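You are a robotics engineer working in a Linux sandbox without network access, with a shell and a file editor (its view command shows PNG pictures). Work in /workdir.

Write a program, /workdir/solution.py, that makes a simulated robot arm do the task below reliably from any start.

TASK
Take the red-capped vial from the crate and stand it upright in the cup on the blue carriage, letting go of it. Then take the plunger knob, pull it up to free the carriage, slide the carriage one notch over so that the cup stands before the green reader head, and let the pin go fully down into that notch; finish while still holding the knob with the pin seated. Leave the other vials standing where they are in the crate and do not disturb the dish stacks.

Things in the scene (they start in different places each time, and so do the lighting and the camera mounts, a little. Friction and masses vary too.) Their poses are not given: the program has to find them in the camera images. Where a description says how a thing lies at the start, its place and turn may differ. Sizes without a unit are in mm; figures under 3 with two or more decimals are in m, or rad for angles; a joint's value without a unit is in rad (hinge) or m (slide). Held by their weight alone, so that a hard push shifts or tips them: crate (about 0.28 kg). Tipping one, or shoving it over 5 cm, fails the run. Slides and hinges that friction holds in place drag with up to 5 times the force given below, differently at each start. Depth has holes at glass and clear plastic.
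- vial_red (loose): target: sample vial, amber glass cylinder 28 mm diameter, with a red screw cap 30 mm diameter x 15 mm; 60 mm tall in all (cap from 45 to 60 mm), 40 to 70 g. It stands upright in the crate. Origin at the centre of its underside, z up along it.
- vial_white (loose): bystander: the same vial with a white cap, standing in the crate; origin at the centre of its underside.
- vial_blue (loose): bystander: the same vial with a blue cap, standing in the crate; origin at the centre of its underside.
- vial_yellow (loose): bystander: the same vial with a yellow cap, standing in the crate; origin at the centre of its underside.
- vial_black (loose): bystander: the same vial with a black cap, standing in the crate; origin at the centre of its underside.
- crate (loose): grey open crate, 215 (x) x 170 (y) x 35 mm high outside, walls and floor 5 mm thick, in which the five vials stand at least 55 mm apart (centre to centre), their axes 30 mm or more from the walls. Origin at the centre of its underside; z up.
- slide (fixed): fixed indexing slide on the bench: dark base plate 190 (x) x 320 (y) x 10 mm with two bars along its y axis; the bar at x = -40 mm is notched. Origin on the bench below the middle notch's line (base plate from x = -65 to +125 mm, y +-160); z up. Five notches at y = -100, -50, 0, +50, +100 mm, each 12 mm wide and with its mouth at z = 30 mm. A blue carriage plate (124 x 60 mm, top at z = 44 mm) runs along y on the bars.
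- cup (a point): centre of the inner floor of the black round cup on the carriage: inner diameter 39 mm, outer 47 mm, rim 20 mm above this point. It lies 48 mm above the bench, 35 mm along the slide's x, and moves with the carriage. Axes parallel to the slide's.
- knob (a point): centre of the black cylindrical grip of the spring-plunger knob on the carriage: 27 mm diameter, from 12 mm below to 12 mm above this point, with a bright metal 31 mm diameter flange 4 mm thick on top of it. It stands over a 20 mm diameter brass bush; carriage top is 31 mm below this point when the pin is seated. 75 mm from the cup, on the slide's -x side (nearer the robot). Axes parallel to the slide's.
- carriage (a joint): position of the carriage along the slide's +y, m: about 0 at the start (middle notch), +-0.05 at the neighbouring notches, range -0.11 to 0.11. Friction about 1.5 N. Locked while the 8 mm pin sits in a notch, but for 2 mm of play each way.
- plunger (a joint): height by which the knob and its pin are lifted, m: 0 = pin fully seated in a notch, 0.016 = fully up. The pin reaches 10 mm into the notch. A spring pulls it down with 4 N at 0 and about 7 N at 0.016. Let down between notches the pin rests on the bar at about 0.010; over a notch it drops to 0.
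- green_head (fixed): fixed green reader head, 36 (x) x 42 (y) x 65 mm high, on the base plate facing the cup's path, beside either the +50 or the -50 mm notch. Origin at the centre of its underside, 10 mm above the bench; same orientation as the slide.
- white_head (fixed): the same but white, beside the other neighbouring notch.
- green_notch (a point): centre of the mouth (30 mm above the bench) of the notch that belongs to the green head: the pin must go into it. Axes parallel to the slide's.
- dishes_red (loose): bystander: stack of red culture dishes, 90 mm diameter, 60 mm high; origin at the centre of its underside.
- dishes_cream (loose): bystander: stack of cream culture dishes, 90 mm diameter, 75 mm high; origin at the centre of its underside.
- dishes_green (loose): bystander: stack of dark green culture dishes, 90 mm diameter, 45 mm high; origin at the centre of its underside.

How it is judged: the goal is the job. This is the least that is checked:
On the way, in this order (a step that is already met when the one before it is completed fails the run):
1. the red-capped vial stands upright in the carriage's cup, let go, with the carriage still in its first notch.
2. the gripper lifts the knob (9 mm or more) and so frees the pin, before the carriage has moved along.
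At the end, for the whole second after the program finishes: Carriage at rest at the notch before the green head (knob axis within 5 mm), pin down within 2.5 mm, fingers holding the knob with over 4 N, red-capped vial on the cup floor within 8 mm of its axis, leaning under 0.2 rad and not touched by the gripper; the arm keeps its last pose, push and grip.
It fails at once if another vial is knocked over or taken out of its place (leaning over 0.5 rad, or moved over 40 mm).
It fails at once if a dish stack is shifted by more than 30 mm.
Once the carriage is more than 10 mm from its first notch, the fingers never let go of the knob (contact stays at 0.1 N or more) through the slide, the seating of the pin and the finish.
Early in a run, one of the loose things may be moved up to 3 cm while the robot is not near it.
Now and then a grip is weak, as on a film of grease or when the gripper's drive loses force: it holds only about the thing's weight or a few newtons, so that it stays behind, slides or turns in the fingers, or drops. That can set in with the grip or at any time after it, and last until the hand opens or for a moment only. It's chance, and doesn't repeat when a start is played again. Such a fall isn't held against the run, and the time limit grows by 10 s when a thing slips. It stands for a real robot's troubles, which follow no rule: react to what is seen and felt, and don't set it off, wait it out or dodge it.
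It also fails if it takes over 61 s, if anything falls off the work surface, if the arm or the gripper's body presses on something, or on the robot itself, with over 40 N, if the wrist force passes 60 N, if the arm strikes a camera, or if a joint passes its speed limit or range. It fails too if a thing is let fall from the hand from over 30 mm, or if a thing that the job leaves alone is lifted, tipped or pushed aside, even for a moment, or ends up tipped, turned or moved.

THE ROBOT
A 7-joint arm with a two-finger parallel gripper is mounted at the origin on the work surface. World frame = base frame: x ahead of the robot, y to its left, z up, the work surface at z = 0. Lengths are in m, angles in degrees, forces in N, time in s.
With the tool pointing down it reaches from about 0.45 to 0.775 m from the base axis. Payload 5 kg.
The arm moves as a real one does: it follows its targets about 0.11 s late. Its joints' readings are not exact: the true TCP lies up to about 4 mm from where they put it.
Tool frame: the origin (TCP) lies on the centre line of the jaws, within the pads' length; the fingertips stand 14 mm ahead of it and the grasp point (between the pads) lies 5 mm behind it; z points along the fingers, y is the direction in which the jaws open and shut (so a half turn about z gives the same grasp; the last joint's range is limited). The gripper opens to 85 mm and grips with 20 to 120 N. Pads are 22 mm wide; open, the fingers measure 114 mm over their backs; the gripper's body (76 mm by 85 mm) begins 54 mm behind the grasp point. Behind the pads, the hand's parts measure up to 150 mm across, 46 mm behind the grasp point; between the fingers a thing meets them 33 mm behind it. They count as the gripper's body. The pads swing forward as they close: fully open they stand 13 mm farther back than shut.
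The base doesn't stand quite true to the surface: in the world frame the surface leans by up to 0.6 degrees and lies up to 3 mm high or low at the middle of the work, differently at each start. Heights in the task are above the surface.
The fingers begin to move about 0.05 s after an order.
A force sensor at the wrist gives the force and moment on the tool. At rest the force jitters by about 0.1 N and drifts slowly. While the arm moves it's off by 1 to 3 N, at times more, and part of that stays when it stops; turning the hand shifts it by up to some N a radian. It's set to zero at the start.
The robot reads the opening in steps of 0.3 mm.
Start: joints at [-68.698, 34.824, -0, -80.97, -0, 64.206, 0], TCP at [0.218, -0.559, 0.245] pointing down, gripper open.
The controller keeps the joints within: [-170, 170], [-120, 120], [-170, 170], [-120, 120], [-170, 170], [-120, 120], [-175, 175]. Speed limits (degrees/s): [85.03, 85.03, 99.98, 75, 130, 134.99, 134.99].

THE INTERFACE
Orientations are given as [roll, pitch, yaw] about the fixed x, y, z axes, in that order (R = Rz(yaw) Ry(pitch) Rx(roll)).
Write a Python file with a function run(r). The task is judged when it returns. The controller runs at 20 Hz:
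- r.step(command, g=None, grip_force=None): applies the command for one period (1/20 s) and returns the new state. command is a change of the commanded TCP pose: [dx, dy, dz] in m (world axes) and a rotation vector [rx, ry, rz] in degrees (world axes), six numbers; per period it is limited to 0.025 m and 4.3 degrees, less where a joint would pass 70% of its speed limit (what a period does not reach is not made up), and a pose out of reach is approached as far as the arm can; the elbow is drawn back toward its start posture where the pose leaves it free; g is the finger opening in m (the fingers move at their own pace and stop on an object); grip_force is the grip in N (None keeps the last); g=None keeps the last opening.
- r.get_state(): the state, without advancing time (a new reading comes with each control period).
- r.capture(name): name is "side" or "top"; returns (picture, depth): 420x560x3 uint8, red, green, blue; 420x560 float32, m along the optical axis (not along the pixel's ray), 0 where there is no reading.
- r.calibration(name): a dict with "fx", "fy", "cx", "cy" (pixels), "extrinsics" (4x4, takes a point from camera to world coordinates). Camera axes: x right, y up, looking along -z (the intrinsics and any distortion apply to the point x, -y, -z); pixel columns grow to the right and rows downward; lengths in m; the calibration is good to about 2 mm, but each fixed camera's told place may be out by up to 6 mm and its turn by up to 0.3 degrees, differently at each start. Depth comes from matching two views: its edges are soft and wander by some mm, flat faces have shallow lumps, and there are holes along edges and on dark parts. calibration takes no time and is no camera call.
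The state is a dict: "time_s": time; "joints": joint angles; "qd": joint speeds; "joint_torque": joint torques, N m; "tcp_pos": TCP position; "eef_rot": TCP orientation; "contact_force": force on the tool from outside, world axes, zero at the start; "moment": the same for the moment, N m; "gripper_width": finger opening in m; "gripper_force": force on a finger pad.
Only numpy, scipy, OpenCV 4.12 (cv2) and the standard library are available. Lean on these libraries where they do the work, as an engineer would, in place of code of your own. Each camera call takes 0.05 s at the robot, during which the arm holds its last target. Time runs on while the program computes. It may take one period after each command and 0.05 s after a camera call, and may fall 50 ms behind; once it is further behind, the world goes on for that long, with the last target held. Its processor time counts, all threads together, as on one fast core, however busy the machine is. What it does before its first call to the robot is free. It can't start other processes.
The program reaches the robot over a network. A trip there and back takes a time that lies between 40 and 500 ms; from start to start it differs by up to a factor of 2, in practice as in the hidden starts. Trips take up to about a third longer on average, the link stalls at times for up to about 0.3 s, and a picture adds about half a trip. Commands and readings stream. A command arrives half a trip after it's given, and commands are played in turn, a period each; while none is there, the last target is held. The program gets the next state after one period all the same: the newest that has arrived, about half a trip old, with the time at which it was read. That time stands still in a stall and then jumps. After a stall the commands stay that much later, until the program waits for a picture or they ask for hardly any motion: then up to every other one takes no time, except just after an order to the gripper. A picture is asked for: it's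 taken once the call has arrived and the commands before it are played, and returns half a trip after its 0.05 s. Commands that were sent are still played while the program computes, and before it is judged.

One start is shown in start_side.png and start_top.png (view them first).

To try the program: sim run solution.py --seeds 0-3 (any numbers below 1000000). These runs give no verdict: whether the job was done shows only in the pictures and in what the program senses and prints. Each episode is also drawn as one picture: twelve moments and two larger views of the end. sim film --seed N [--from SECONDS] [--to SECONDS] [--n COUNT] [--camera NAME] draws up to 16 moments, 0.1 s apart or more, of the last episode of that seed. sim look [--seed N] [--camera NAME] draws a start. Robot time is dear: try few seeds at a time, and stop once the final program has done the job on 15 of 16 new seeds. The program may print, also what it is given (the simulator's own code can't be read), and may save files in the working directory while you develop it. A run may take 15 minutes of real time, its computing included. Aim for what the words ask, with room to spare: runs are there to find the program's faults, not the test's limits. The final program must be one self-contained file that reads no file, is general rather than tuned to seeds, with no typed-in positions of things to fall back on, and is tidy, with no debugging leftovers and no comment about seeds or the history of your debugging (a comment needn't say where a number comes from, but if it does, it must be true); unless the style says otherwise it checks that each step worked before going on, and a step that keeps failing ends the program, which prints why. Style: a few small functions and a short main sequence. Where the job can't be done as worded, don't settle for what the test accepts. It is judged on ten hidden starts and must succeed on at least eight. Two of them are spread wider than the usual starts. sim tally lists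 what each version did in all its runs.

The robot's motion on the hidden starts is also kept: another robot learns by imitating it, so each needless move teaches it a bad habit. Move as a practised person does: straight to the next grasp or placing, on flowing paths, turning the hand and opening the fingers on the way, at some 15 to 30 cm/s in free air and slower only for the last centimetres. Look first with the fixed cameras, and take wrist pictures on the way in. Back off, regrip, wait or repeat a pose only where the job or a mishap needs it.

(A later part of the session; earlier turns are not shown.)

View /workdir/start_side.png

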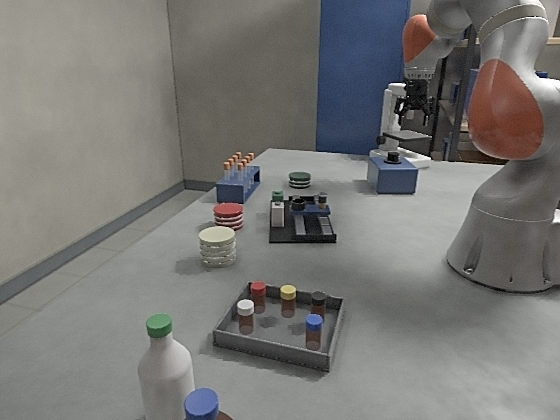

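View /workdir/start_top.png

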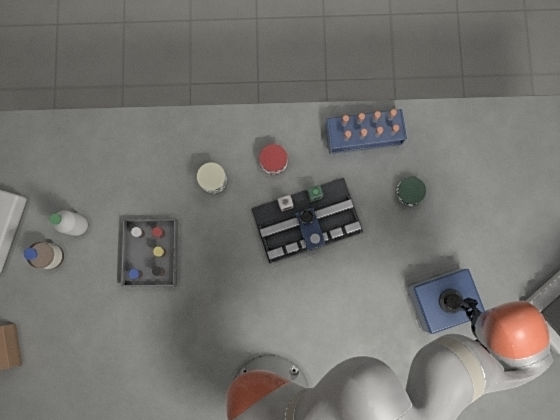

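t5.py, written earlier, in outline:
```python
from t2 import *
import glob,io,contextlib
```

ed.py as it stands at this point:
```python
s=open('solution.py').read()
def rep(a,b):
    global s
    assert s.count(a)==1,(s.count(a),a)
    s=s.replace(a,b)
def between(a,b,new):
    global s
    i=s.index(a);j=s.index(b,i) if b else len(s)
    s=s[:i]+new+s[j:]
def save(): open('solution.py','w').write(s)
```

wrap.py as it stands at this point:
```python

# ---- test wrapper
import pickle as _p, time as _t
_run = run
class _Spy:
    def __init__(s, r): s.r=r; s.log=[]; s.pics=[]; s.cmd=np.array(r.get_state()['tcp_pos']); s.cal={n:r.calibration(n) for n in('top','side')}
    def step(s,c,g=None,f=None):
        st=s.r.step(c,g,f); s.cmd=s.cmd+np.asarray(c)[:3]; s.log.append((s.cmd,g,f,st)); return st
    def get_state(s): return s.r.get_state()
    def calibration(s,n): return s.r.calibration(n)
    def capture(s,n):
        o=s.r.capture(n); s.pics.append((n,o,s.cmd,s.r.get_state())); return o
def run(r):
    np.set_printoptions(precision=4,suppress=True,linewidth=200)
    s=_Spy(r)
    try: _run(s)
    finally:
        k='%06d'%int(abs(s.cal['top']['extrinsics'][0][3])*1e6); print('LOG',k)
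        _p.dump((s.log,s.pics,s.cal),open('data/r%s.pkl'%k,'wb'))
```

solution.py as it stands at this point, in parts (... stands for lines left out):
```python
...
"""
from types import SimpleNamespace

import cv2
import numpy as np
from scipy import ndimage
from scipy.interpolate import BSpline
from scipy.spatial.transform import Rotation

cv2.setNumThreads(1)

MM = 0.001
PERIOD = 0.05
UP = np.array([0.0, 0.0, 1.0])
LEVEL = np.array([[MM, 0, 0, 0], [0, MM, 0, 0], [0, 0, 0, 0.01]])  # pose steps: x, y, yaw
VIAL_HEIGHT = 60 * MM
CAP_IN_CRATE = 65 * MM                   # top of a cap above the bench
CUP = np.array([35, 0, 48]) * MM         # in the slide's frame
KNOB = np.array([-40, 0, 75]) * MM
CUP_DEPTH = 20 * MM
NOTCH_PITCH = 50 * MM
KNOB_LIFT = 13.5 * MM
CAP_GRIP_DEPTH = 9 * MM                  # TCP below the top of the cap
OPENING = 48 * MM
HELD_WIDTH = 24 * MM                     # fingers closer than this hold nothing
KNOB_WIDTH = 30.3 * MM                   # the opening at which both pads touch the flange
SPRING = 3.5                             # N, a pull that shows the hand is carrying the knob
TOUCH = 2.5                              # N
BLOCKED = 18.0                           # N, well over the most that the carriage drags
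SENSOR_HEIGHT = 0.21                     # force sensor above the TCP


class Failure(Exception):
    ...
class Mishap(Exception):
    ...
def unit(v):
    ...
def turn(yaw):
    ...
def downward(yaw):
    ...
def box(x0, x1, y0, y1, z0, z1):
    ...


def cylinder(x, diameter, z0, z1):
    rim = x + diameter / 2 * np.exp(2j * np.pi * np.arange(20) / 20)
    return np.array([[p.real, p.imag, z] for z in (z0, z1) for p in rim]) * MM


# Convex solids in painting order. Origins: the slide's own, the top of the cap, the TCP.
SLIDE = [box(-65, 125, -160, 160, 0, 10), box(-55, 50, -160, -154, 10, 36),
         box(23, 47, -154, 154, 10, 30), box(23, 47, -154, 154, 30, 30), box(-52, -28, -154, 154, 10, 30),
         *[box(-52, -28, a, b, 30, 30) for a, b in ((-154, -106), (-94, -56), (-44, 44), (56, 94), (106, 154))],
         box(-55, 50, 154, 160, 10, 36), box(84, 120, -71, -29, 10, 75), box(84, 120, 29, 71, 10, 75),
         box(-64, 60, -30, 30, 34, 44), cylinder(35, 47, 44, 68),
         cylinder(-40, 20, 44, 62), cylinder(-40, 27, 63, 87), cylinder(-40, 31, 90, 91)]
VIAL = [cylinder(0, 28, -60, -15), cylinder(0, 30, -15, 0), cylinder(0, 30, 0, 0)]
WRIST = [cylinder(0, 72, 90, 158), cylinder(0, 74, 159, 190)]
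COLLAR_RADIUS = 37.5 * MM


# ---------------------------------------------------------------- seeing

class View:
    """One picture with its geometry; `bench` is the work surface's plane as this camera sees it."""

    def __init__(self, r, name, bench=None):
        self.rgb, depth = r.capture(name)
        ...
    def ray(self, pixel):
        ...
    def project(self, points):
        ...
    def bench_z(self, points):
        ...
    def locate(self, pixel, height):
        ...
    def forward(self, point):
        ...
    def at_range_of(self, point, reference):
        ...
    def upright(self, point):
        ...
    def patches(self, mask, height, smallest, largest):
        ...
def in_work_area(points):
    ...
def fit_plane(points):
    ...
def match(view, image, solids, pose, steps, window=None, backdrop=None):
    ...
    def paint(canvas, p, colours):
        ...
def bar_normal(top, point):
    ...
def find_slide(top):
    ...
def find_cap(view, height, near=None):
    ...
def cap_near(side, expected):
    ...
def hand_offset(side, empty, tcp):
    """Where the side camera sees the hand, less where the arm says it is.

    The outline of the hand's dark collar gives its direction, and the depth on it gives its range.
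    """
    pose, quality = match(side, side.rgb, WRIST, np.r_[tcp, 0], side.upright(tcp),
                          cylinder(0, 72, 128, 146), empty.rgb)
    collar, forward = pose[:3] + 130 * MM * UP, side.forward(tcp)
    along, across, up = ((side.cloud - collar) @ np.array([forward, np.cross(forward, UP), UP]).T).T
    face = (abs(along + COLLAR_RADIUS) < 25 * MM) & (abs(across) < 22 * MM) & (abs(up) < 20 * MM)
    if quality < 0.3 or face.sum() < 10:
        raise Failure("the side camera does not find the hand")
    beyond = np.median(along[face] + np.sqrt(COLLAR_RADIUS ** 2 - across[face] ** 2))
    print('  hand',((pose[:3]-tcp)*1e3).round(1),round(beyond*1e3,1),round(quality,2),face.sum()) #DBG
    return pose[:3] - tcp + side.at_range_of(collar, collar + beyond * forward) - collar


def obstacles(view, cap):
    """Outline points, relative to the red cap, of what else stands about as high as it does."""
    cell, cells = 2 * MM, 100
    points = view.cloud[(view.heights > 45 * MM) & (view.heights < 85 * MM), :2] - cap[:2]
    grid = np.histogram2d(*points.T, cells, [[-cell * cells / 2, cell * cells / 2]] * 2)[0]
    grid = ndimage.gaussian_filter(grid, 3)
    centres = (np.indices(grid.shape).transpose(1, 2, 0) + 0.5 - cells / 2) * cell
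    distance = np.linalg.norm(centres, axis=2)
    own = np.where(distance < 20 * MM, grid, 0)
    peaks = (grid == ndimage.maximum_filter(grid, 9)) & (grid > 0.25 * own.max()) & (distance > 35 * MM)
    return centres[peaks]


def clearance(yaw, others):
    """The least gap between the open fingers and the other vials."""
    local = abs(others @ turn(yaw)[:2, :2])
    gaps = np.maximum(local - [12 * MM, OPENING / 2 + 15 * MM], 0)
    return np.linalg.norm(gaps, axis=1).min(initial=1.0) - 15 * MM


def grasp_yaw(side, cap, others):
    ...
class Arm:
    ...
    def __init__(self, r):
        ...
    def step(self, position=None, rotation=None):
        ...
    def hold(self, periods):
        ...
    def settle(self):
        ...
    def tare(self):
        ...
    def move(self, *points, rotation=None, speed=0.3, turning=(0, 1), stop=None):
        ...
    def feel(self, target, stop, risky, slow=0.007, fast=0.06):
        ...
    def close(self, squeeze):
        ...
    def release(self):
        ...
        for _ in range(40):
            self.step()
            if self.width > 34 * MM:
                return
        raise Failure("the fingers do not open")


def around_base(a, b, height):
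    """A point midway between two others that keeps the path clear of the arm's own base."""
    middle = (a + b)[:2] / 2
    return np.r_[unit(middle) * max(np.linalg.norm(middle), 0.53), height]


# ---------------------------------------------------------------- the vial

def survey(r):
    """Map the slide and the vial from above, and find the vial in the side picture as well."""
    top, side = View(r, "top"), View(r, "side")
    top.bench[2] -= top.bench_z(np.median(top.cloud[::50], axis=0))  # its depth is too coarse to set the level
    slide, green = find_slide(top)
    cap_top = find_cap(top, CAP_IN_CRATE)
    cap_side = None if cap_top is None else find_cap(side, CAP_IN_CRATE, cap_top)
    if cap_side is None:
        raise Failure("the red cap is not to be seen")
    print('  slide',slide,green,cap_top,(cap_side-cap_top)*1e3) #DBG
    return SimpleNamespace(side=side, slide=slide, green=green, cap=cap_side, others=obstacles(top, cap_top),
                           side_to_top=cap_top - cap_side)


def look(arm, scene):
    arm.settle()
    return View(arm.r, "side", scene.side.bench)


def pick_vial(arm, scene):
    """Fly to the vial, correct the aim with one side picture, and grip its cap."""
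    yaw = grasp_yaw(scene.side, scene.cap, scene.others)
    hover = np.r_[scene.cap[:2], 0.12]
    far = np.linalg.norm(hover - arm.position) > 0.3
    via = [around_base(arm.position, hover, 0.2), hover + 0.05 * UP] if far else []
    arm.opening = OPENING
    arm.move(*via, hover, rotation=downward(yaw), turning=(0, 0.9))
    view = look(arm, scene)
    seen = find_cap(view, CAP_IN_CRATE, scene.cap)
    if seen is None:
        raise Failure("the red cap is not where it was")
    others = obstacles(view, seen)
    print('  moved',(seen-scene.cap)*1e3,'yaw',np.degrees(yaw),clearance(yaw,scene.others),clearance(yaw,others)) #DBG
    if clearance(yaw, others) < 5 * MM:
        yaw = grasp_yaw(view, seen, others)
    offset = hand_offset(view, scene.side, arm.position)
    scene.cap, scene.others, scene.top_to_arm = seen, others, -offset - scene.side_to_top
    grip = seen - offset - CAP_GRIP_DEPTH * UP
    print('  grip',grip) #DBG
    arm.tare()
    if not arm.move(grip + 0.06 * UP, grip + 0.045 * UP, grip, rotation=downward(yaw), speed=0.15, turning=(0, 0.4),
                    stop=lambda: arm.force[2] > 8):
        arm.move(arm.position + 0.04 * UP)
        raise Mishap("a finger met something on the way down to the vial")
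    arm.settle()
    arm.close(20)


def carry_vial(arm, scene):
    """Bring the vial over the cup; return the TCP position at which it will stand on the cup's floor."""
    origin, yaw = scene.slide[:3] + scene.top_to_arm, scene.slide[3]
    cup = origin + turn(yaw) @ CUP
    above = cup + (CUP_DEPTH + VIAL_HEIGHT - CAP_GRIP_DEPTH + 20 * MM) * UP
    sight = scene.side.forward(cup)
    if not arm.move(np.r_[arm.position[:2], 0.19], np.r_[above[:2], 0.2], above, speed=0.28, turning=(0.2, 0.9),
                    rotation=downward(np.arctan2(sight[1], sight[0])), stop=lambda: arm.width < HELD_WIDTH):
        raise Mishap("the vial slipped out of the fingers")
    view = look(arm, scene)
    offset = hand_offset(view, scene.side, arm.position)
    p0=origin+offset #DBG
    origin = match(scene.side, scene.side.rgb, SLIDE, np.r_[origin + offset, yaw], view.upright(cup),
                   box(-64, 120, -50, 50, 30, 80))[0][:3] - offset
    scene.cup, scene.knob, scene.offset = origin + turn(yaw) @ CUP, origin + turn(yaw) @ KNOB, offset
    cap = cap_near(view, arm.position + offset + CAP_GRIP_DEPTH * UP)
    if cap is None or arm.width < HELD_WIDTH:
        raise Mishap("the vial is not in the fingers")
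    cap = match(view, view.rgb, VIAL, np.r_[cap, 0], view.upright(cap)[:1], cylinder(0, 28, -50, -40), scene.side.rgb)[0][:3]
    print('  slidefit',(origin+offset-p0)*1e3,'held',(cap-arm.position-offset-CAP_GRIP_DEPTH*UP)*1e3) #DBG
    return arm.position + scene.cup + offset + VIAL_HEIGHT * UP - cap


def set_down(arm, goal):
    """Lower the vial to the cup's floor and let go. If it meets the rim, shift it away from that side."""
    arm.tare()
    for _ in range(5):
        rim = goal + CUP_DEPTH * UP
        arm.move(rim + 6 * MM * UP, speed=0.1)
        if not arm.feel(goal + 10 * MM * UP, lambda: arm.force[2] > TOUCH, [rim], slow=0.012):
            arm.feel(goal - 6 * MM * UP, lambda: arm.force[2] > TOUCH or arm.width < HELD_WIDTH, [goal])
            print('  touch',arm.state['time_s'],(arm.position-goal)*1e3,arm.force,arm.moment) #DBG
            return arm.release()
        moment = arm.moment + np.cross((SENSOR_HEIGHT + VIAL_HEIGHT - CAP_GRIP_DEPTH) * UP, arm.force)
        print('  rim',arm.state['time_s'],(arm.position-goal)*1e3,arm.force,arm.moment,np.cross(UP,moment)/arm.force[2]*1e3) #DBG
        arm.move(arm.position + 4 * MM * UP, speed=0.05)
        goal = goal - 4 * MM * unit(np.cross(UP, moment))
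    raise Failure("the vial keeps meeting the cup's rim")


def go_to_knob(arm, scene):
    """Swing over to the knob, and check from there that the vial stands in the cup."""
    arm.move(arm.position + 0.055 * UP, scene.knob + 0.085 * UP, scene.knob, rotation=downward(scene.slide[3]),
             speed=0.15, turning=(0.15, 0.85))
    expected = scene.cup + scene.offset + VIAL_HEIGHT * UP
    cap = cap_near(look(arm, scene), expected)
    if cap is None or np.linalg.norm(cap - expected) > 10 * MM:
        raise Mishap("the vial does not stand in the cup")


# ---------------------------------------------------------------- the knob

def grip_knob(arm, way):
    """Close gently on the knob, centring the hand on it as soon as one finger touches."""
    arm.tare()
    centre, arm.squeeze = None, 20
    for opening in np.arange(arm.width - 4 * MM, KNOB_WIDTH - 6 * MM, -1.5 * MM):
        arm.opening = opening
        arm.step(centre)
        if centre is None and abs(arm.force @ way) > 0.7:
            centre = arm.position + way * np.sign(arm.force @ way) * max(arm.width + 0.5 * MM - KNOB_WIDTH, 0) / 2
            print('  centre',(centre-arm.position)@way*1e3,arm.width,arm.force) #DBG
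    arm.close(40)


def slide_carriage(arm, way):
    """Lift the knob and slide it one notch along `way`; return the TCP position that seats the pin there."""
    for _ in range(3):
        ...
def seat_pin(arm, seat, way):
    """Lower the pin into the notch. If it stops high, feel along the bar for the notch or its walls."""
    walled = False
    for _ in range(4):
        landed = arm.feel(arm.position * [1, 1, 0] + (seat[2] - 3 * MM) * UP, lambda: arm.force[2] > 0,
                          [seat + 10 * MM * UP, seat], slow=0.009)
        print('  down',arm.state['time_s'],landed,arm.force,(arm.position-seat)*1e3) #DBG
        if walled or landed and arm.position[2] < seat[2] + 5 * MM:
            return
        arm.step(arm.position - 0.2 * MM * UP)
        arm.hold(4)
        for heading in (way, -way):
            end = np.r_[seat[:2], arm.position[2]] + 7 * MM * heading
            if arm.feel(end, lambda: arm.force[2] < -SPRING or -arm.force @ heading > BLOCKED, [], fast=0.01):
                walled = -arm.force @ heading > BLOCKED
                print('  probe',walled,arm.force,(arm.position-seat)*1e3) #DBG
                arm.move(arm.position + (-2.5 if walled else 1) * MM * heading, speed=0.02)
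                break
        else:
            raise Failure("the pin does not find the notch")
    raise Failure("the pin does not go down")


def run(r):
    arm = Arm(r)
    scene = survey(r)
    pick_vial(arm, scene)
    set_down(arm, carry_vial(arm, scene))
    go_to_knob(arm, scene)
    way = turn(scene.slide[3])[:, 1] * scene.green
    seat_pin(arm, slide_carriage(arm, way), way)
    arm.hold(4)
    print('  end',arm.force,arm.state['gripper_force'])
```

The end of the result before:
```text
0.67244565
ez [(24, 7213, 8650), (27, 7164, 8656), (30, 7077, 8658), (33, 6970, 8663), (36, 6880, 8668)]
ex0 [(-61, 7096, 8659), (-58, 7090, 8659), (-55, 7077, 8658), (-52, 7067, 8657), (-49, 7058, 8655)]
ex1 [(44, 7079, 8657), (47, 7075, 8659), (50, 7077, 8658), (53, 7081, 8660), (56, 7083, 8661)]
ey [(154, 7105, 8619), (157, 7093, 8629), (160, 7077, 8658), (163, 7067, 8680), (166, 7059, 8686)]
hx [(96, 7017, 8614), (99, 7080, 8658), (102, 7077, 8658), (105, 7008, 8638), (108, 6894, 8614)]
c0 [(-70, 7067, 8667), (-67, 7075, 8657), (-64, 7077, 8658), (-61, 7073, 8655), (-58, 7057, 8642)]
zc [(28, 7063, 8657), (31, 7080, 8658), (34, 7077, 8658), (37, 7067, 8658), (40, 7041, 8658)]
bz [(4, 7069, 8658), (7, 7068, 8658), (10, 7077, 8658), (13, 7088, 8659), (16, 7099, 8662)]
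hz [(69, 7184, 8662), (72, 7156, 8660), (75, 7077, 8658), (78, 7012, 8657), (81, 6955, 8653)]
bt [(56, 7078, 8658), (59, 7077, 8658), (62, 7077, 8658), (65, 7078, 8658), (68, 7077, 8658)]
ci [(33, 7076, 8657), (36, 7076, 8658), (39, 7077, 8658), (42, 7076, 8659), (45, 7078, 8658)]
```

```bash
cd /workdir; cat > t6.py <<'E'
from t5 import *
import solution
M=model(ez=24,ey=164,hx=100,ex0=-58,zc=32)
R=[]
for d in D:
    log,pics,side,top=d['log'],d['pics'],d['side'],d['top']
    if len(pics)!=5: continue
    V=[View(F(p,d['cal']),'side',side.bench) for p in pics[2:]]
    with contextlib.redirect_stdout(io.StringIO()):
        off=[hand_offset(v,side,p[2]) for v,p in zip(V,pics[2:])]
        held=cap_near(V[1],pics[3][2]+off[1]+.009*UP)
    s,_=match(top,top.rgb,M,d['s'],LEVEL);Y=turn(s[3])[:,1]
    grip=[c for c,g,f,st in log if g==0][0]
    t0=pics[3][3]['time_s'];t1=pics[4][3]['time_s']
    touch=[st['tcp_pos'] for c,g,f,st in log if t0<st['time_s']<t1 and st['contact_force'][2]>2.5 and st['gripper_width']<.033][-4:][0]
    touch=min([st['tcp_pos'] for c,g,f,st in log if t0<st['time_s']<t1 and st['gripper_width']<.033],key=lambda p:p[2])
    knob=[c for c,g,f,st in log if st['time_s']>t1 and g==0][0];w=log[-1][3]['gripper_width']
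    t2a=(d['cs']-d['ct'])-off[0]
    o=s[:3]+t2a;cup=o+turn(s[3])@CUP
    A=(knob-(o+turn(s[3])@KNOB))@Y
    p0=np.r_[o+off[1],s[3]];pv=match(side,side.rgb,M,p0,side.upright(cup))[0];po=match(side,side.rgb,SLIDE,p0,side.upright(cup))[0]
    pl=pv.copy();pl[:3]=side.locate(side.project(pv[:3]+.04*UP),.04)-.04*UP
    B=(knob-(pl[:3]-off[1]+turn(s[3])@KNOB))@Y
    B0=(knob-(pl[:3]-off[0]+turn(s[3])@KNOB))@Y
    zv=touch[2]-(pics[3][2][2]+pv[2]+.108-held[2])
    zo=touch[2]-(pics[3][2][2]+po[2]+.108-held[2])
    zm=touch[2]-(grip[2]+.043+side.bench_z(cup)-side.bench_z(grip))
    zt=touch[2]-(grip[2]+.043+top.bench_z(cup)-top.bench_z(grip))
    f=side.forward(cup)
    R.append(np.array([A,B,B0,d['lv'],(off[1]-off[0])@f,zv,zo,zm,zt,held[2]-(pics[3][2][2]+off[1][2]+.009),knob[2]-(touch[2]-.024),w,(pv-po)[0],(grip-cup)[1]/100,off[0][2],side.bench_z(grip),grip[2]])*1e3)
    print(d['f'][6:12],R[-1])
R=np.array(R);print('A B B0 lv doff zv zo zm zt held kz w dx base offz bz gz');print(R.mean(0),R.std(0),sep='\n')
np.set_printoptions(precision=2);print(np.corrcoef(R.T)[0])
E
python3 t6.py
```

```text
291790 [-5.  -8.3 -8.  -4.8  1.6  0.9 -0.6 -0.7 -0.6  0.2 -0.5 29.   1.2  3.1  6.8  5.5 54.7]
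303269 [ -5.9 -10.1 -11.5  -1.5   0.6   4.1   1.5  -0.2  -0.3   3.   -0.2  29.   -0.3   3.9   9.5   0.1  46.6]
309984 [-1.7 -2.1 -4.1  2.  -1.8  1.3  0.4 -3.3 -2.8  1.8  1.6 29.   0.9  5.5  9.4  3.3 49.8]
311556 [ -3.2  -3.4  -4.5 -10.    0.5   0.3  -0.9   0.8   0.2  -0.1   0.4  29.    1.    4.5   5.7   2.1  52.6]
313557 [-2.8 -3.3 -8.5 -5.8 -5.2  0.6 -2.7  0.6 -0.  -0.6 -0.3 29.   0.7  3.3  8.   6.4 54.6]
314847 [-0.  -7.9 -5.3 -2.5  5.2  2.2  1.1  0.9  0.2 -2.2 -2.8 26.4  0.9  4.5 -1.6 -6.3 51.3]
318063 [ 0.8  1.4  2.1 -0.   0.7 -0.9 -0.7 -1.4  2.  -0.4  0.2 28.7  1.1  4.4  3.  -4.4 48.6]
Traceback (most recent call last):
  File "/workdir/t6.py", line 15, in <module>
    touch=[st['tcp_pos'] for c,g,f,st in log if t0<st['time_s']<t1 and st['contact_force'][2]>2.5 and st['gripper_width']<.033][-4:][0]
          ~~~~~~~~~~~~~~~~~~~~~~~~~~~~~~~~~~~~~~~~~~~~~~~~~~~~~~~~~~~~~~~~~~~~~~~~~~~~~~~~~~~~~~~~~~~~~~~~~~~~~~~~~~~~~~~~~~~~~~~~~~^^^
IndexError: list index out of range
```

```bash
cd /workdir; sed -i '/\[-4:\]\[0\]/d; s/if len(pics)!=5: continue/if len(pics)!=5: continue/' t6.py; python3 t6.py
```

```text
291790 [-5.  -8.3 -8.  -4.8  1.6  0.9 -0.6 -0.7 -0.6  0.2 -0.5 29.   1.2  3.1  6.8  5.5 54.7]
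303269 [ -5.9 -10.1 -11.5  -1.5   0.6   4.1   1.5  -0.2  -0.3   3.   -0.2  29.   -0.3   3.9   9.5   0.1  46.6]
309984 [-1.7 -2.1 -4.1  2.  -1.8  1.3  0.4 -3.3 -2.8  1.8  1.6 29.   0.9  5.5  9.4  3.3 49.8]
311556 [ -3.2  -3.4  -4.5 -10.    0.5   0.3  -0.9   0.8   0.2  -0.1   0.4  29.    1.    4.5   5.7   2.1  52.6]
313557 [-2.8 -3.3 -8.5 -5.8 -5.2  0.6 -2.7  0.6 -0.  -0.6 -0.3 29.   0.7  3.3  8.   6.4 54.6]
314847 [-0.  -7.9 -5.3 -2.5  5.2  2.2  1.1  0.9  0.2 -2.2 -2.8 26.4  0.9  4.5 -1.6 -6.3 51.3]
318063 [ 0.8  1.4  2.1 -0.   0.7 -0.9 -0.7 -1.4  2.  -0.4  0.2 28.7  1.1  4.4  3.  -4.4 48.6]
325672 [-2.7 -3.3 -1.8  4.5  1.8 -0.7 -0.8  2.  -0.6 -0.1 -0.3 28.7  0.8  4.8 -0.9 -8.7 48.2]
341424 [ -0.9 -12.1  -8.4   7.9   3.9   4.6   5.1  -2.6  -1.4   2.7  -2.9  26.4   0.2   3.3   7.6   1.9  50.3]
352291 [-0.2 -6.5 -5.2  2.6  1.2  2.5  0.2  0.9  1.2  0.2 -0.7 28.7  0.9  3.7  4.5  1.2 52.7]
353076 [ 6.   0.1  3.5 -6.9  2.8  2.9  2.2 -0.9 -2.8  1.5 -1.  26.4  0.7  4.1  7.   2.1 51.1]
A B B0 lv doff zv zo zm zt held kz w dx base offz bz gz
[-1.4 -5.  -4.7 -1.3  1.   1.6  0.4 -0.4 -0.5  0.5 -0.6 28.2  0.7  4.1  5.4  0.3 50.9]
[3.1 4.1 4.3 5.1 2.6 1.7 2.  1.6 1.4 1.5 1.2 1.1 0.4 0.7 3.6 4.6 2.5]
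[ 1.    0.51  0.79 -0.03  0.32  0.09  0.32 -0.18 -0.23 -0.09 -0.25 -0.66  0.22  0.18 -0.19 -0.15  0.  ]
```

```bash
cd /workdir; python3 - <<'E'
from ed import *
between("# Convex solids in painting","# ---------------------------------------------------------------- seeing",'''def lidded(solid):
    """A solid and its top face, which is lit differently."""
    return solid, solid[len(solid) // 2:]


# Convex solids in painting order. Origins: the slide's own, the top of the cap, the TCP.
SLIDE = [*lidded(box(-65, 125, -160, 160, 0, 10)), box(-58, 50, -164, -154, 10, 24),
         *lidded(box(23, 47, -154, 154, 10, 30)), box(-52, -28, -154, 154, 10, 30),
         *[box(-52, -28, *span, 30, 30) for span in ((-154, -106), (-94, -56), (-44, 44), (56, 94), (106, 154))],
         box(-58, 50, 154, 164, 10, 24), *lidded(box(82, 118, -71, -29, 10, 75)), *lidded(box(82, 118, 29, 71, 10, 75)),
         *lidded(box(-64, 60, -30, 30, 32, 44)), cylinder(35, 47, 44, 68), cylinder(35, 39, 68, 68),
         cylinder(-40, 20, 44, 62), cylinder(-40, 27, 63, 87), *lidded(cylinder(-40, 31, 87, 91))]
VIAL = [cylinder(0, 28, -60, -15), *lidded(cylinder(0, 30, -15, 0))]
WRIST = [cylinder(0, 72, 95, 163), cylinder(0, 74, 164, 195)]
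COLLAR_RADIUS = 36 * MM


''')
rep("cylinder(0, 72, 128, 146)","cylinder(0, 72, 133, 151)")
rep("pose[:3] + 130 * MM * UP","pose[:3] + 135 * MM * UP")
rep("CAP_GRIP_DEPTH = 9 * MM                  # TCP below the top of the cap","CAP_GRIP_DEPTH = 10 * MM                 # TCP below the top of the cap\nKNOB_GRIP_DEPTH = 9 * MM                 # TCP below the knob's centre: the pads go under the flange")
rep("KNOB_WIDTH = 30.3 * MM                   # the opening at which both pads touch the flange","KNOB_WIDTH = 27 * MM")
rep("HELD_WIDTH = 24 * MM ","HELD_WIDTH = 22 * MM ")
between("def obstacles","def clearance",'''def neighbours(view, cap):
    """Where the other things about as high as the red cap stand, relative to it."""
    cell, cells = 2 * MM, 100
    points = view.cloud[(view.heights > 45 * MM) & (view.heights < 85 * MM), :2] - cap[:2]
    grid = np.histogram2d(*points.T, cells, [[-cell * cells / 2, cell * cells / 2]] * 2)[0]
    grid = ndimage.gaussian_filter(grid, 3.5)
    centres = (np.indices(grid.shape).transpose(1, 2, 0) + 0.5 - cells / 2) * cell
    distance = np.linalg.norm(centres, axis=2)
    own = np.where(distance < 20 * MM, grid, 0)
    peaks = (grid == ndimage.maximum_filter(grid, 13)) & (grid > 0.25 * own.max()) & (distance > 35 * MM)
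    return centres[peaks] - centres.reshape(-1, 2)[own.argmax()] * view.slant


''')
import ed
ed.s=ed.s.replace(" - centres.reshape(-1, 2)[own.argmax()] * view.slant"," + 8 * MM * unit(cap - view.eye)[:2]  # the depth lies on the caps' near sides")
ed.s=ed.s.replace("obstacles(","neighbours(")
between("def pick_vial","# ---------------------------------------------------------------- the knob",'''def pick_vial(arm, scene):
    """Fly to the vial, correct the aim with one side picture, and grip its cap."""
    yaw = grasp_yaw(scene.side, scene.cap, scene.others)
    hover = np.r_[scene.cap[:2], scene.height + 55 * MM]
    arm.opening = OPENING
    arm.move(*flight(arm.position, hover), rotation=downward(yaw), turning=(0, 0.9))
    view = look(arm, scene)
    seen = find_cap(view, scene.height, scene.cap)
    if seen is None:
        raise Mishap("the red cap is not where it was")
    others = neighbours(view, seen)
    print('  moved',(seen-scene.cap)*1e3,'yaw',np.degrees(yaw),clearance(yaw,scene.others),clearance(yaw,others)) #DBG
    newcomer = (cdist(others, scene.others).min(axis=1, initial=1.0) > 15 * MM).any()
    if (newcomer or np.linalg.norm(seen - scene.cap) > 5 * MM) and clearance(yaw, others) < 9 * MM:
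        yaw, scene.others = grasp_yaw(view, seen, others), others
        print('  replanned',np.degrees(yaw)) #DBG
    offset = hand_offset(view, scene.side, arm.position)
    scene.cap, scene.side_to_arm = seen, -offset
    grip = seen - offset - CAP_GRIP_DEPTH * UP
    print('  grip',grip) #DBG
    arm.tare()
    arm.move(grip + 55 * MM * UP, grip + 45 * MM * UP, grip, rotation=downward(yaw), speed=0.15, turning=(0, 0.4),
             stop=lambda: arm.force[2] > 8)
    if arm.position[2] > grip[2] + MM:
        raise Mishap("a finger met something on the way down to the vial")
    arm.settle()
    arm.close(20)


def carry_vial(arm, scene):
    """Bring the vial over the cup, and fix the slide's place in the arm's own coordinates."""
    origin, yaw = scene.slide[:3] + scene.top_to_side + scene.side_to_arm, scene.slide[3]
    origin[2] = scene.side.bench_z(origin) + scene.side_to_arm[2]
    cup = origin + turn(yaw) @ CUP
    above = cup + (CUP_DEPTH + VIAL_HEIGHT - CAP_GRIP_DEPTH + 25 * MM) * UP
    sight = scene.side.forward(cup)
    arm.move(np.r_[arm.position[:2], 0.19], np.r_[above[:2], 0.2], above, speed=0.28, turning=(0.2, 0.9),
             rotation=downward(np.arctan2(sight[1], sight[0])), stop=lambda: arm.width < HELD_WIDTH)
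    if arm.width < HELD_WIDTH:
        raise Mishap("the vial slipped out of the fingers")
    view = look(arm, scene)
    offset = hand_offset(view, scene.side, arm.position)
    fit = match(scene.side, scene.side.rgb, SLIDE, np.r_[origin + offset, yaw], view.upright(cup))[0][:3]
    print('  slidefit',(fit-offset-origin)*1e3) #DBG
    scene.cap_in_cup = fit + turn(yaw) @ CUP + VIAL_HEIGHT * UP
    origin += (fit - offset - origin) * [1, 1, 0.5]  # the height is known as well from the pick as from the picture
    scene.cup, scene.knob = origin + turn(yaw) @ CUP, origin + turn(yaw) @ KNOB
    expected = arm.position + offset + CAP_GRIP_DEPTH * UP
    cap = cap_near(view, expected)
    if cap is None:
        raise Mishap("the vial is not in the fingers")
    slipped = cap[2] < expected[2] - 5 * MM
    return CAP_GRIP_DEPTH * UP + (cap - expected) * [0.5, 0.5, slipped]


def in_cup(arm, scene):
    cap = cap_near(look(arm, scene), scene.cap_in_cup)
    return cap is not None and np.linalg.norm(cap - scene.cap_in_cup) < 10 * MM


def set_down(arm, scene, cap_in_hand):
    """Lower the vial to the cup's floor and let go. If it meets the rim, shift it away from that side."""
    arm.tare()
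    touched = lambda: arm.force[2] > TOUCH or arm.width < HELD_WIDTH
    for _ in range(5):
        goal = scene.cup + VIAL_HEIGHT * UP - cap_in_hand
        rim = goal + CUP_DEPTH * UP
        arm.move(rim + 6 * MM * UP, speed=0.1)
        arm.feel(goal - 6 * MM * UP, touched, [rim, goal], slow=0.009, fast=0.05)
        moment = arm.moment + np.cross((SENSOR_HEIGHT + VIAL_HEIGHT - CAP_GRIP_DEPTH) * UP, arm.force)
        print('  touch',arm.state['time_s'],(arm.position-goal)*1e3,arm.force,arm.moment,np.cross(UP,moment)/arm.force[2]*1e3) #DBG
        if abs(arm.position[2] - goal[2]) < 5 * MM:
            scene.knob[2] += (arm.position[2] - goal[2]) / 2
        if arm.position[2] < goal[2] + 7 * MM or arm.width < HELD_WIDTH or in_cup(arm, scene):
            return arm.release()
        print("the vial met the cup's rim; shifting it")
        arm.move(np.r_[arm.position[:2], rim[2] + 6 * MM], speed=0.05)
        scene.cup -= 4 * MM * unit(np.cross(UP, moment))
    raise Failure("the vial keeps meeting the cup's rim")


def reach_knob(arm, scene):
    """Swing over to the knob, and check from there that the vial stands in the cup."""
    grip = scene.knob - KNOB_GRIP_DEPTH * UP
    arm.opening = OPENING + 6 * MM
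    arm.move(arm.position + 55 * MM * UP, grip + 95 * MM * UP, grip + 40 * MM * UP, grip,
             rotation=downward(scene.slide[3]), speed=0.16, turning=(0.15, 0.8))
    if not in_cup(arm, scene):
        raise Mishap("the vial does not stand in the cup")


''')
rep("side_to_top=cap_top - cap_side)","height=CAP_IN_CRATE, top_to_side=cap_side - cap_top)")
between("def around_base","# ---------------------------------------------------------------- the vial",'''def flight(start, end):
    """Waypoints that come down on `end` from above and, on a long way, keep clear of the arm's base."""
    if np.linalg.norm(end - start) < 0.15:
        return [end]
    middle = (start + end)[:2] / 2
    return [np.r_[unit(middle) * max(np.linalg.norm(middle), 0.53), 0.2], end + 0.05 * UP, end]


''')
rep("from scipy.spatial.transform","from scipy.spatial.distance import cdist\nfrom scipy.spatial.transform")
rep("np.arange(arm.width - 4 * MM, KNOB_WIDTH - 6 * MM, -1.5 * MM)","np.arange(KNOB_WIDTH + 19 * MM, KNOB_WIDTH - 4 * MM, -1.6 * MM)")
rep("""    set_down(arm, carry_vial(arm, scene))
    go_to_knob(arm, scene)""","""    set_down(arm, scene, carry_vial(arm, scene))
    reach_knob(arm, scene)""")
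rep("slow=0.009)\n        print('  down","slow=0.007)\n        print('  down")
rep("    arm.hold(4)\n    print('  end',","    arm.hold(4)\n    global DBG; DBG=(arm,scene) #DBG\n    print('  end',")
save()
w=open('wrap.py').read()
w=w.replace("    try: _run(s)\n","    try: _run(s); _check(s)\n")
w+='''
def _check(r):
    arm,sc=DBG
    t=arm.state['time_s'];arm.hold(20);print('  held',arm.force,arm.state['gripper_force'],arm.width)
    arm.release();arm.hold(3);arm.move(arm.position+.1*UP,[.25,-.5,.25],speed=.5);arm.settle()
    top=View(r,'top');top.bench[2]-=top.bench_z(np.median(top.cloud[::50],axis=0))
    R=turn(sc.slide[3]);o=sc.slide[:3]
    cap=find_cap(top,.108,o+R@[.035,.05*sc.green,.1]);v=(cap-o)@R
    k=[cylinder(0,27,63,87),*lidded(cylinder(0,31,87,91))]
    p,q=match(top,top.rgb,k,np.r_[o+R@[-.04,.05*sc.green,0],0],LEVEL[:2]);kn=(p[:3]-o)@R
    print('CHECK t %.1f green %d knob'%(t,sc.green),kn[:2]*1e3,'vial-cup',(v-kn)[:2]*1e3-[75,0])
'''
open('wrap.py','w').write(w)
E
cat solution.py wrap.py > test.py; sim run test.py --seeds 11-20 | grep -v -e 'drawn' -e printed
```

```text
seed 11: ran (21.16 s, 0.07 s of it while the program computed)
  peaks (forces smoothed over 0.04 s; joint_speed as a share of its limit): {'wrist_N': 26.59, 'joint_speed': 0.56}
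      slide q 0.8138876
      slide [ 0.4156 -0.2254  0.0012 -0.284 ] 1 [0.4052 0.1519 0.0645] [13.1652  6.5984  0.5608]
      moved [ 0.2387 -1.9048  0.0166] yaw -54.96748523835842 0.012801407205916313 0.010362518259394663
      hand [5.7 1.  4.4] -1.7 0.88 348
      grip [0.4132 0.1539 0.0502]
      hand [10.9  1.7  3.4] -4.2 0.81 158
      slidefit [-2.919  -0.4429 -0.7132]
      cap_near [-2.7518 -0.4431  3.1054] 0.9297666 35.48
      touch 9.8583 [0.     0.     0.9114] [-3.4011  0.499  21.0888] [ 0.0256  0.6664 -0.0077] [10.3326 -4.9382  0.    ]
      cap_near [-1.5577 -0.247   3.1323] 0.89937705 44.24
      centre -4.687499999999989 0.035875 [-1.6784 -4.7694  3.32  ]
      lifted 13.475 [ 2.1906  3.3526 -6.79  ] 0.028125999999999998 43.55891525745392
      slid 14.575 [ 1.5219 -4.1772 -6.5545] 0.05049999999999997
      down 16.325 True [ 2.9648  1.9482 -3.1121] [-0.      0.      0.2422]
      end [ 1.5774 -1.4792 -4.3044] 71.67398393154144
      held [ 2.1896 -1.0632 -4.4922] 71.63069039583206 0.026403999999999997
    CHECK t 16.5 green 1 knob [-39.5671  36.033 ] vial-cup [-1.9302  5.5739]
    LOG 303269
seed 12: ran (21.38 s, 0.07 s of it while the program computed)
  peaks (forces smoothed over 0.04 s; joint_speed as a share of its limit): {'wrist_N': 30.18, 'joint_speed': 0.55}
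      slide q 0.8582696
      slide [ 0.5521 -0.1736  0.0006 -0.1935] -1 [0.5297 0.1482 0.0651] [-3.8078 14.1931  6.5551]
      moved [-0.4182  1.511  -0.0119] yaw -70.6251366849166 0.015371535828958335 0.01187645207563532
      hand [5.  1.6 0.8] -13.8 0.94 228
      grip [0.5249 0.1493 0.0568]
      hand [ 8.2  2.3 -5.7] -15.6 0.91 145
      slidefit [0.1357 0.0384 8.0462]
      cap_near [-0.469  -0.1363  9.9025] 0.8915773 16.68
      touch 10.2167 [ 0.      0.     -4.0207] [-5.3622  1.1379 27.3827] [ 0.0021  1.1531 -0.0393] [  8.8033 -10.7271   0.    ]
      cap_near [0.4223 0.1228 0.7433] 0.8398876 19.08
      centre 6.266000000000009 0.039032 [-2.2035 -7.3486  5.2209]
      lifted 13.7833 [ 2.272   5.9286 -6.4752] 0.028987 41.225184202194214
      slid 14.8833 [ 1.1774  5.7661 -6.3053] 0.05049999999999997
      down 16.5917 True [-1.5708  7.0219 16.1196] [-0.      0.      0.5228]
      end [-0.2145  6.0574  5.128 ] 41.65512979030609
      held [0.2634 5.9804 4.9617] 41.64019525051117 0.028987
    CHECK t 16.8 green -1 knob [-40.1647 -52.8537] vial-cup [ 1.6493 -1.0304]
    LOG 311187
seed 13: ran (21.56 s, 0.12 s of it while the program computed)
  peaks (forces smoothed over 0.04 s; joint_speed as a share of its limit): {'wrist_N': 30.32, 'joint_speed': 0.57}
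      slide q 0.9031141
      slide [ 0.535  -0.1289 -0.0002 -0.1442] -1 [0.425  0.2463 0.0654] [-8.612   0.1702  4.7311]
      moved [-0.0975 -0.3671  0.0018] yaw -76.87664535529748 0.04330928348753969 0.02967798171889191
      hand [-0.5 -0.1  2.2] -5.5 0.85 404
      grip [0.418  0.2408 0.0559]
      hand [1.6 0.4 2.7] -7.9 0.91 194
      slidefit [-0.8095 -0.2197 -2.7494]
      cap_near [-0.3514 -0.0959 -0.6546] 0.92281914 68.28
      touch 10.1417 [0.    0.    1.824] [-1.6306  0.8282 18.264 ] [ 0.1908  0.5321 -0.0094] [-5.9189 -1.3443  0.    ]
      cap_near [0.0872 0.0237 2.4602] 0.9101823 70.16
      centre 0.2389999999999954 0.026978 [-0.8104 -2.492   2.5824]
      lifted 13.7667 [ 1.3007 -2.851  -6.7229] 0.026403999999999997 44.49568659067154
      slid 14.8667 [ 1.1617  3.43   -7.2406] 0.050500000000000024
      down 16.6167 True [-3.0155  4.732  16.0613] [0.     0.     0.1074]
      end [-1.3352  3.7623  4.1493] 45.40817052125931
      held [-0.9247  3.5851  3.7766] 45.35553127527237 0.026403999999999997
    CHECK t 16.8 green -1 knob [-38.8351 -64.6532] vial-cup [-1.2213 -3.3149]
    LOG 347975
seed 14: stopped at 5.90 s: the program stopped with an error, or used up its computing time (5.9 s, 0.06 s of it while the program computed)
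  peaks (forces smoothed over 0.04 s; joint_speed as a share of its limit): {'wrist_N': 2.34, 'joint_speed': 0.44}
    Traceback (most recent call last):
      File "/workdir/test.py", line 598, in run
        try: _run(s); _check(s)
             ~~~~^^^
      File "/workdir/test.py", line 576, in run
        set_down(arm, scene, carry_vial(arm, scene))
                             ~~~~~~~~~~^^^^^^^^^^^^
      File "/workdir/test.py", line 459, in carry_vial
        raise Mishap("the vial slipped out of the fingers")
    program.Mishap: the vial slipped out of the fingers
      slide q 0.8159487
      slide [ 0.4909 -0.1371  0.0006  0.2217] 1 [0.6444 0.1897 0.0645] [ 5.2025 -4.4106  0.0779]
      moved [-0.2622  0.1742 -0.0012] yaw -35.6001246989916 0.013551904566296919 0.02034838346602065
      hand [2.7 1.3 0.1] -3.3 0.91 230
      grip [0.6481 0.1812 0.0536]
    LOG 326210
seed 15: ran (23.25 s, 0.21 s of it while the program computed)
  peaks (forces smoothed over 0.04 s; joint_speed as a share of its limit): {'wrist_N': 39.45, 'joint_speed': 0.63}
      slide q 0.8296085
      slide [ 0.4682 -0.1122 -0.0012 -0.2707] 1 [0.4317 0.3359 0.0693] [-2.8873  4.1111 -2.454 ]
      moved [-0.008   0.0895  0.0053] yaw -74.54167187900595 0.034867202409226944 0.03670048612153516
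      hand [-0.9 -0.2 -3.7] -11.0 0.82 398
      grip [0.4324 0.3297 0.056 ]
      hand [-0.4 -0.1 -3.3] -14.8 0.91 176
      slidefit [-0.9285 -0.2003  0.0178]
      cap_near [-1.0143 -0.2184  0.108 ] 0.9132137 38.36
      touch 11.0 [ 0.      0.     -0.3953] [-4.7774  1.5844 29.34  ] [ 0.2145  1.1248 -0.0097] [ 3.997  -6.7291  0.    ]
      cap_near [0.4076 0.0874 0.4609] 0.9183105 44.56
      centre -1.673999999999998 0.029848 [-1.192  -2.0433  4.6248]
      lifted 14.5167 [ 1.5288  4.1797 -6.3161] 0.0287 42.413529753685
      slid 15.6167 [ 2.0285 -4.841  -6.7522] 0.05050000000000002
      down 17.3167 True [-1.0555 -5.0408 15.7046] [ 0.     -0.      0.5175]
      end [ 0.4029 -4.4407  3.8222] 41.603708267211914
      held [ 0.5701 -4.6084  3.4132] 41.651760935783386 0.0287
    CHECK t 17.5 green 1 knob [-38.3898  25.8406] vial-cup [-2.2867  2.8428]
    LOG 307494
seed 16: ran (21.84 s, 0.11 s of it while the program computed)
  peaks (forces smoothed over 0.04 s; joint_speed as a share of its limit): {'wrist_N': 35.25, 'joint_speed': 0.54}
      slide q 0.8939512
      slide [ 0.4455 -0.1432  0.0009 -0.0918] -1 [0.5823 0.2601 0.0629] [ 5.2991 -0.3424  6.311 ]
      moved [-0.1378  0.2007 -0.0027] yaw -65.96968612230575 0.030271783289876536 0.024757641165526492
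      hand [2.2 0.9 4.2] 3.8 0.92 341
      grip [0.5838 0.2625 0.0562]
      hand [5.5 1.  4.5] 7.2 0.87 156
      slidefit [ 1.1672  0.2047 -5.0341]
      cap_near [0.4569 0.0824 1.3035] 0.92426944 44.12
      touch 10.35 [0.     0.     1.5077] [-4.9532  1.9544 32.877 ] [ 0.342   1.1815 -0.0012] [ 3.2331 -5.0551  0.    ]
      cap_near [0.5058 0.0918 3.7158] 0.9052361 49.36
      centre -4.687499999999997 0.035875 [0.0536 2.2324 1.0635]
      lifted 14.1083 [ 0.0458 -2.0321 -6.7724] 0.026403999999999997 46.11906711012125
      slid 15.2583 [-0.3215  2.0229 -6.8385] 0.05050000000000001
      down 17.0083 True [-5.1312  3.4812 24.5697] [0.     0.     0.1546]
      end [-2.9429  1.8155  6.0777] 46.72993317246437
      held [-2.489   2.351   5.8021] 46.57855197787285 0.026403999999999997
    CHECK t 17.2 green -1 knob [-39.9914 -52.5859] vial-cup [ 1.419  -0.6487]
    LOG 316919
seed 17: ran (22.58 s, 0.12 s of it while the program computed)
  peaks (forces smoothed over 0.04 s; joint_speed as a share of its limit): {'wrist_N': 48.36, 'joint_speed': 0.58}
      slide q 0.91113126
      slide [ 0.5602 -0.1417 -0.001  -0.0797] 1 [0.3849 0.2015 0.0667] [ 7.0035 -9.0647  3.5135]
      moved [ 0.1041 -0.8743  0.    ] yaw -70.5285213435296 0.012077476014489347 0.012565210043179884
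      hand [-0.4 -0.1  5.4] -0.2 0.8 413
      grip [0.3924 0.1914 0.0548]
      hand [1.7 0.5 7.2] 0.3 0.92 205
      slidefit [-0.308  -0.0935 -1.4932]
      cap_near [-0.3535 -0.1079 -0.1841] 0.92511326 63.64
      touch 10.275 [0.     0.     0.1692] [-2.3482  1.4576 17.9603] [ 0.2044  0.6637 -0.0063] [-2.9594 -9.7184  0.    ]
      cap_near [0.113  0.0345 0.0555] 0.8960945 62.36
      centre -0.23899999999998564 0.026978 [-0.5337 -2.3827  2.7318]
      lifted 14.0167 [ 0.7721 -1.9134 -6.3543] 0.026403999999999997 44.54501956701279
      slid 15.1167 [ 2.392  -7.7622 -6.2039] 0.0505
      down 16.9667 True [-1.4714 -5.0787 15.1111] [ 0.    -0.     0.573]
      end [-10.5336  -3.489   51.4594] 49.120533764362335
      held [ 1.3514 -5.6151  0.233 ] 45.07751941680908 0.026403999999999997
    CHECK t 17.2 green 1 knob [-38.7456  33.6461] vial-cup [-0.5116 -3.4424]
    LOG 337359
seed 18: ran (22.36 s)
  peaks (forces smoothed over 0.04 s; joint_speed as a share of its limit): {'wrist_N': 47.3, 'joint_speed': 0.6}
      slide q 0.79813105
      slide [ 0.5591 -0.0861  0.0001 -0.2528] 1 [0.5618 0.3184 0.0672] [-4.0927  5.6065  0.3542]
      moved [-0.1715  0.1895  0.0002] yaw -67.2556222015806 0.011270123514490589 0.01103385694380752
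      hand [ 3.4  1.6 -2.7] -11.2 0.49 435
      grip [0.5588 0.3125 0.0561]
      hand [ 4.1  1.3 -3.7] -12.0 0.83 200
      slidefit [-0.6053 -0.1879 -0.0463]
      cap_near [-0.9477 -0.2981  1.8023] 0.92234516 38.88
      touch 10.8583 [0.     0.     1.7719] [-3.7088  0.4199 19.4203] [ 0.0135  0.8521 -0.0004] [ 5.7762 -4.9256  0.    ]
      cap_near [0.4683 0.147  1.8162] 0.8499492 40.12
      centre -2.2480000000000144 0.030996 [-0.0634 -0.8911 -0.3957]
      lifted 14.325 [ 1.3318  5.7237 -6.5155] 0.026403999999999997 44.78992600925267
      slid 15.425 [ 0.1082 -5.3955 -6.5337] 0.05050000000000001
      down 17.175 True [-4.7268 -3.8543 23.4528] [ 0.     -0.      0.2677]
      end [-1.3403 -3.8043  5.3639] 45.45549497925094
      held [-0.9412 -3.812   5.1523] 45.41923192242393 0.026403999999999997
    CHECK t 17.4 green 1 knob [-38.1278  26.0599] vial-cup [-5.3903 -0.0166]
    LOG 309065
seed 19: ran (22.55 s, 0.21 s of it while the program computed)
  peaks (forces smoothed over 0.04 s; joint_speed as a share of its limit): {'wrist_N': 35.77, 'joint_speed': 0.58}
      slide q 0.8656546
      slide [ 0.5276 -0.186  -0.0008 -0.2589] 1 [0.52   0.268  0.0667] [ 2.3655 -6.5508  0.5012]
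      moved [-0.0133 -0.2519  0.0006] yaw -69.04734501764372 0.02059434655673776 0.01953147972304018
      hand [5.3 1.9 2.4] -1.4 0.89 353
      grip [0.5176 0.258  0.0543]
      hand [8.1 2.  0.7] -0.2 0.78 183
      slidefit [-2.0017 -0.5012  0.4004]
      cap_near [0.8958 0.2308 3.4366] 0.93223554 34.48
      touch 10.8833 [ 0.      0.     -0.2101] [-2.6496  1.3416 19.1979] [0.2241 0.6859 0.0073] [ 0.1566 -6.4958  0.    ]
      cap_near [1.4414 0.3688 2.4942] 0.8714639 34.48
      centre 1.8174999999999903 0.030135 [ 0.2973  1.3099 -2.0507]
      lifted 14.4917 [-0.9663 -3.0956 -6.1789] 0.026403999999999997 46.18295403197408
      slid 15.5917 [ 3.1529 -3.7317 -6.7576] 0.05050000000000001
      down 17.3917 True [-3.758  -5.9469 24.8122] [-0.     0.     0.236]
      end [-0.1081 -6.7505  3.6525] 46.71363357338123
      held [ 0.8964 -6.9543  2.3611] 46.69959231745452 0.026403999999999997
    CHECK t 17.6 green 1 knob [-38.8798  34.0246] vial-cup [0.2126 3.0422]
    LOG 326732
seed 20: stopped at 19.22 s: the force at the wrist passed 60 N (19.22 s, 0.14 s of it while the program computed)
  peaks (forces smoothed over 0.04 s; joint_speed as a share of its limit): {'wrist_N': 64.1, 'joint_speed': 0.5}
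      slide q 0.9012448
      slide [ 0.4695 -0.0324 -0.0001  0.0148] 1 [0.4571 0.2504 0.0617] [5.6723 8.3595 3.5126]
      moved [-0.2538 -0.7733 -0.0161] yaw -42.671832631922825 0.012976374075388944 0.013225813875984031
      hand [4.2 1.2 1.8] -3.0 0.89 369
      grip [0.4593 0.2539 0.0524]
      hand [6.9 1.7 2.3] -1.9 0.83 233
      slidefit [-1.9579 -0.4952 -3.9188]
      cap_near [-1.1828 -0.3079  1.0081] 0.9251102 43.04
      touch 10.0167 [0.     0.     0.9935] [-4.6622 -0.3975 27.0793] [-0.1113  1.0648  0.0022] [ 5.4436 -0.2915  0.    ]
      cap_near [-0.5431 -0.1402  3.3251] 0.9072631 54.4
      centre 2.535000000000002 0.03157 [-0.0506  1.2     0.7441]
      lifted 13.8417 [ 0.5347 -1.34   -7.0017] 0.026403999999999997 47.022308483719826
      slid 14.9417 [ 2.9858 -1.9928 -7.4965] 0.0505
      down 16.9417 True [-2.145  -2.2775 30.0208] [-0.     -0.     -1.1126]
      end [ 0.1909 -1.9992  8.7804] 48.16718593239784
      held [ 1.5556 -1.3379  5.4645] 48.139898143708706 0.026403999999999997
    LOG 325014
10 run
```

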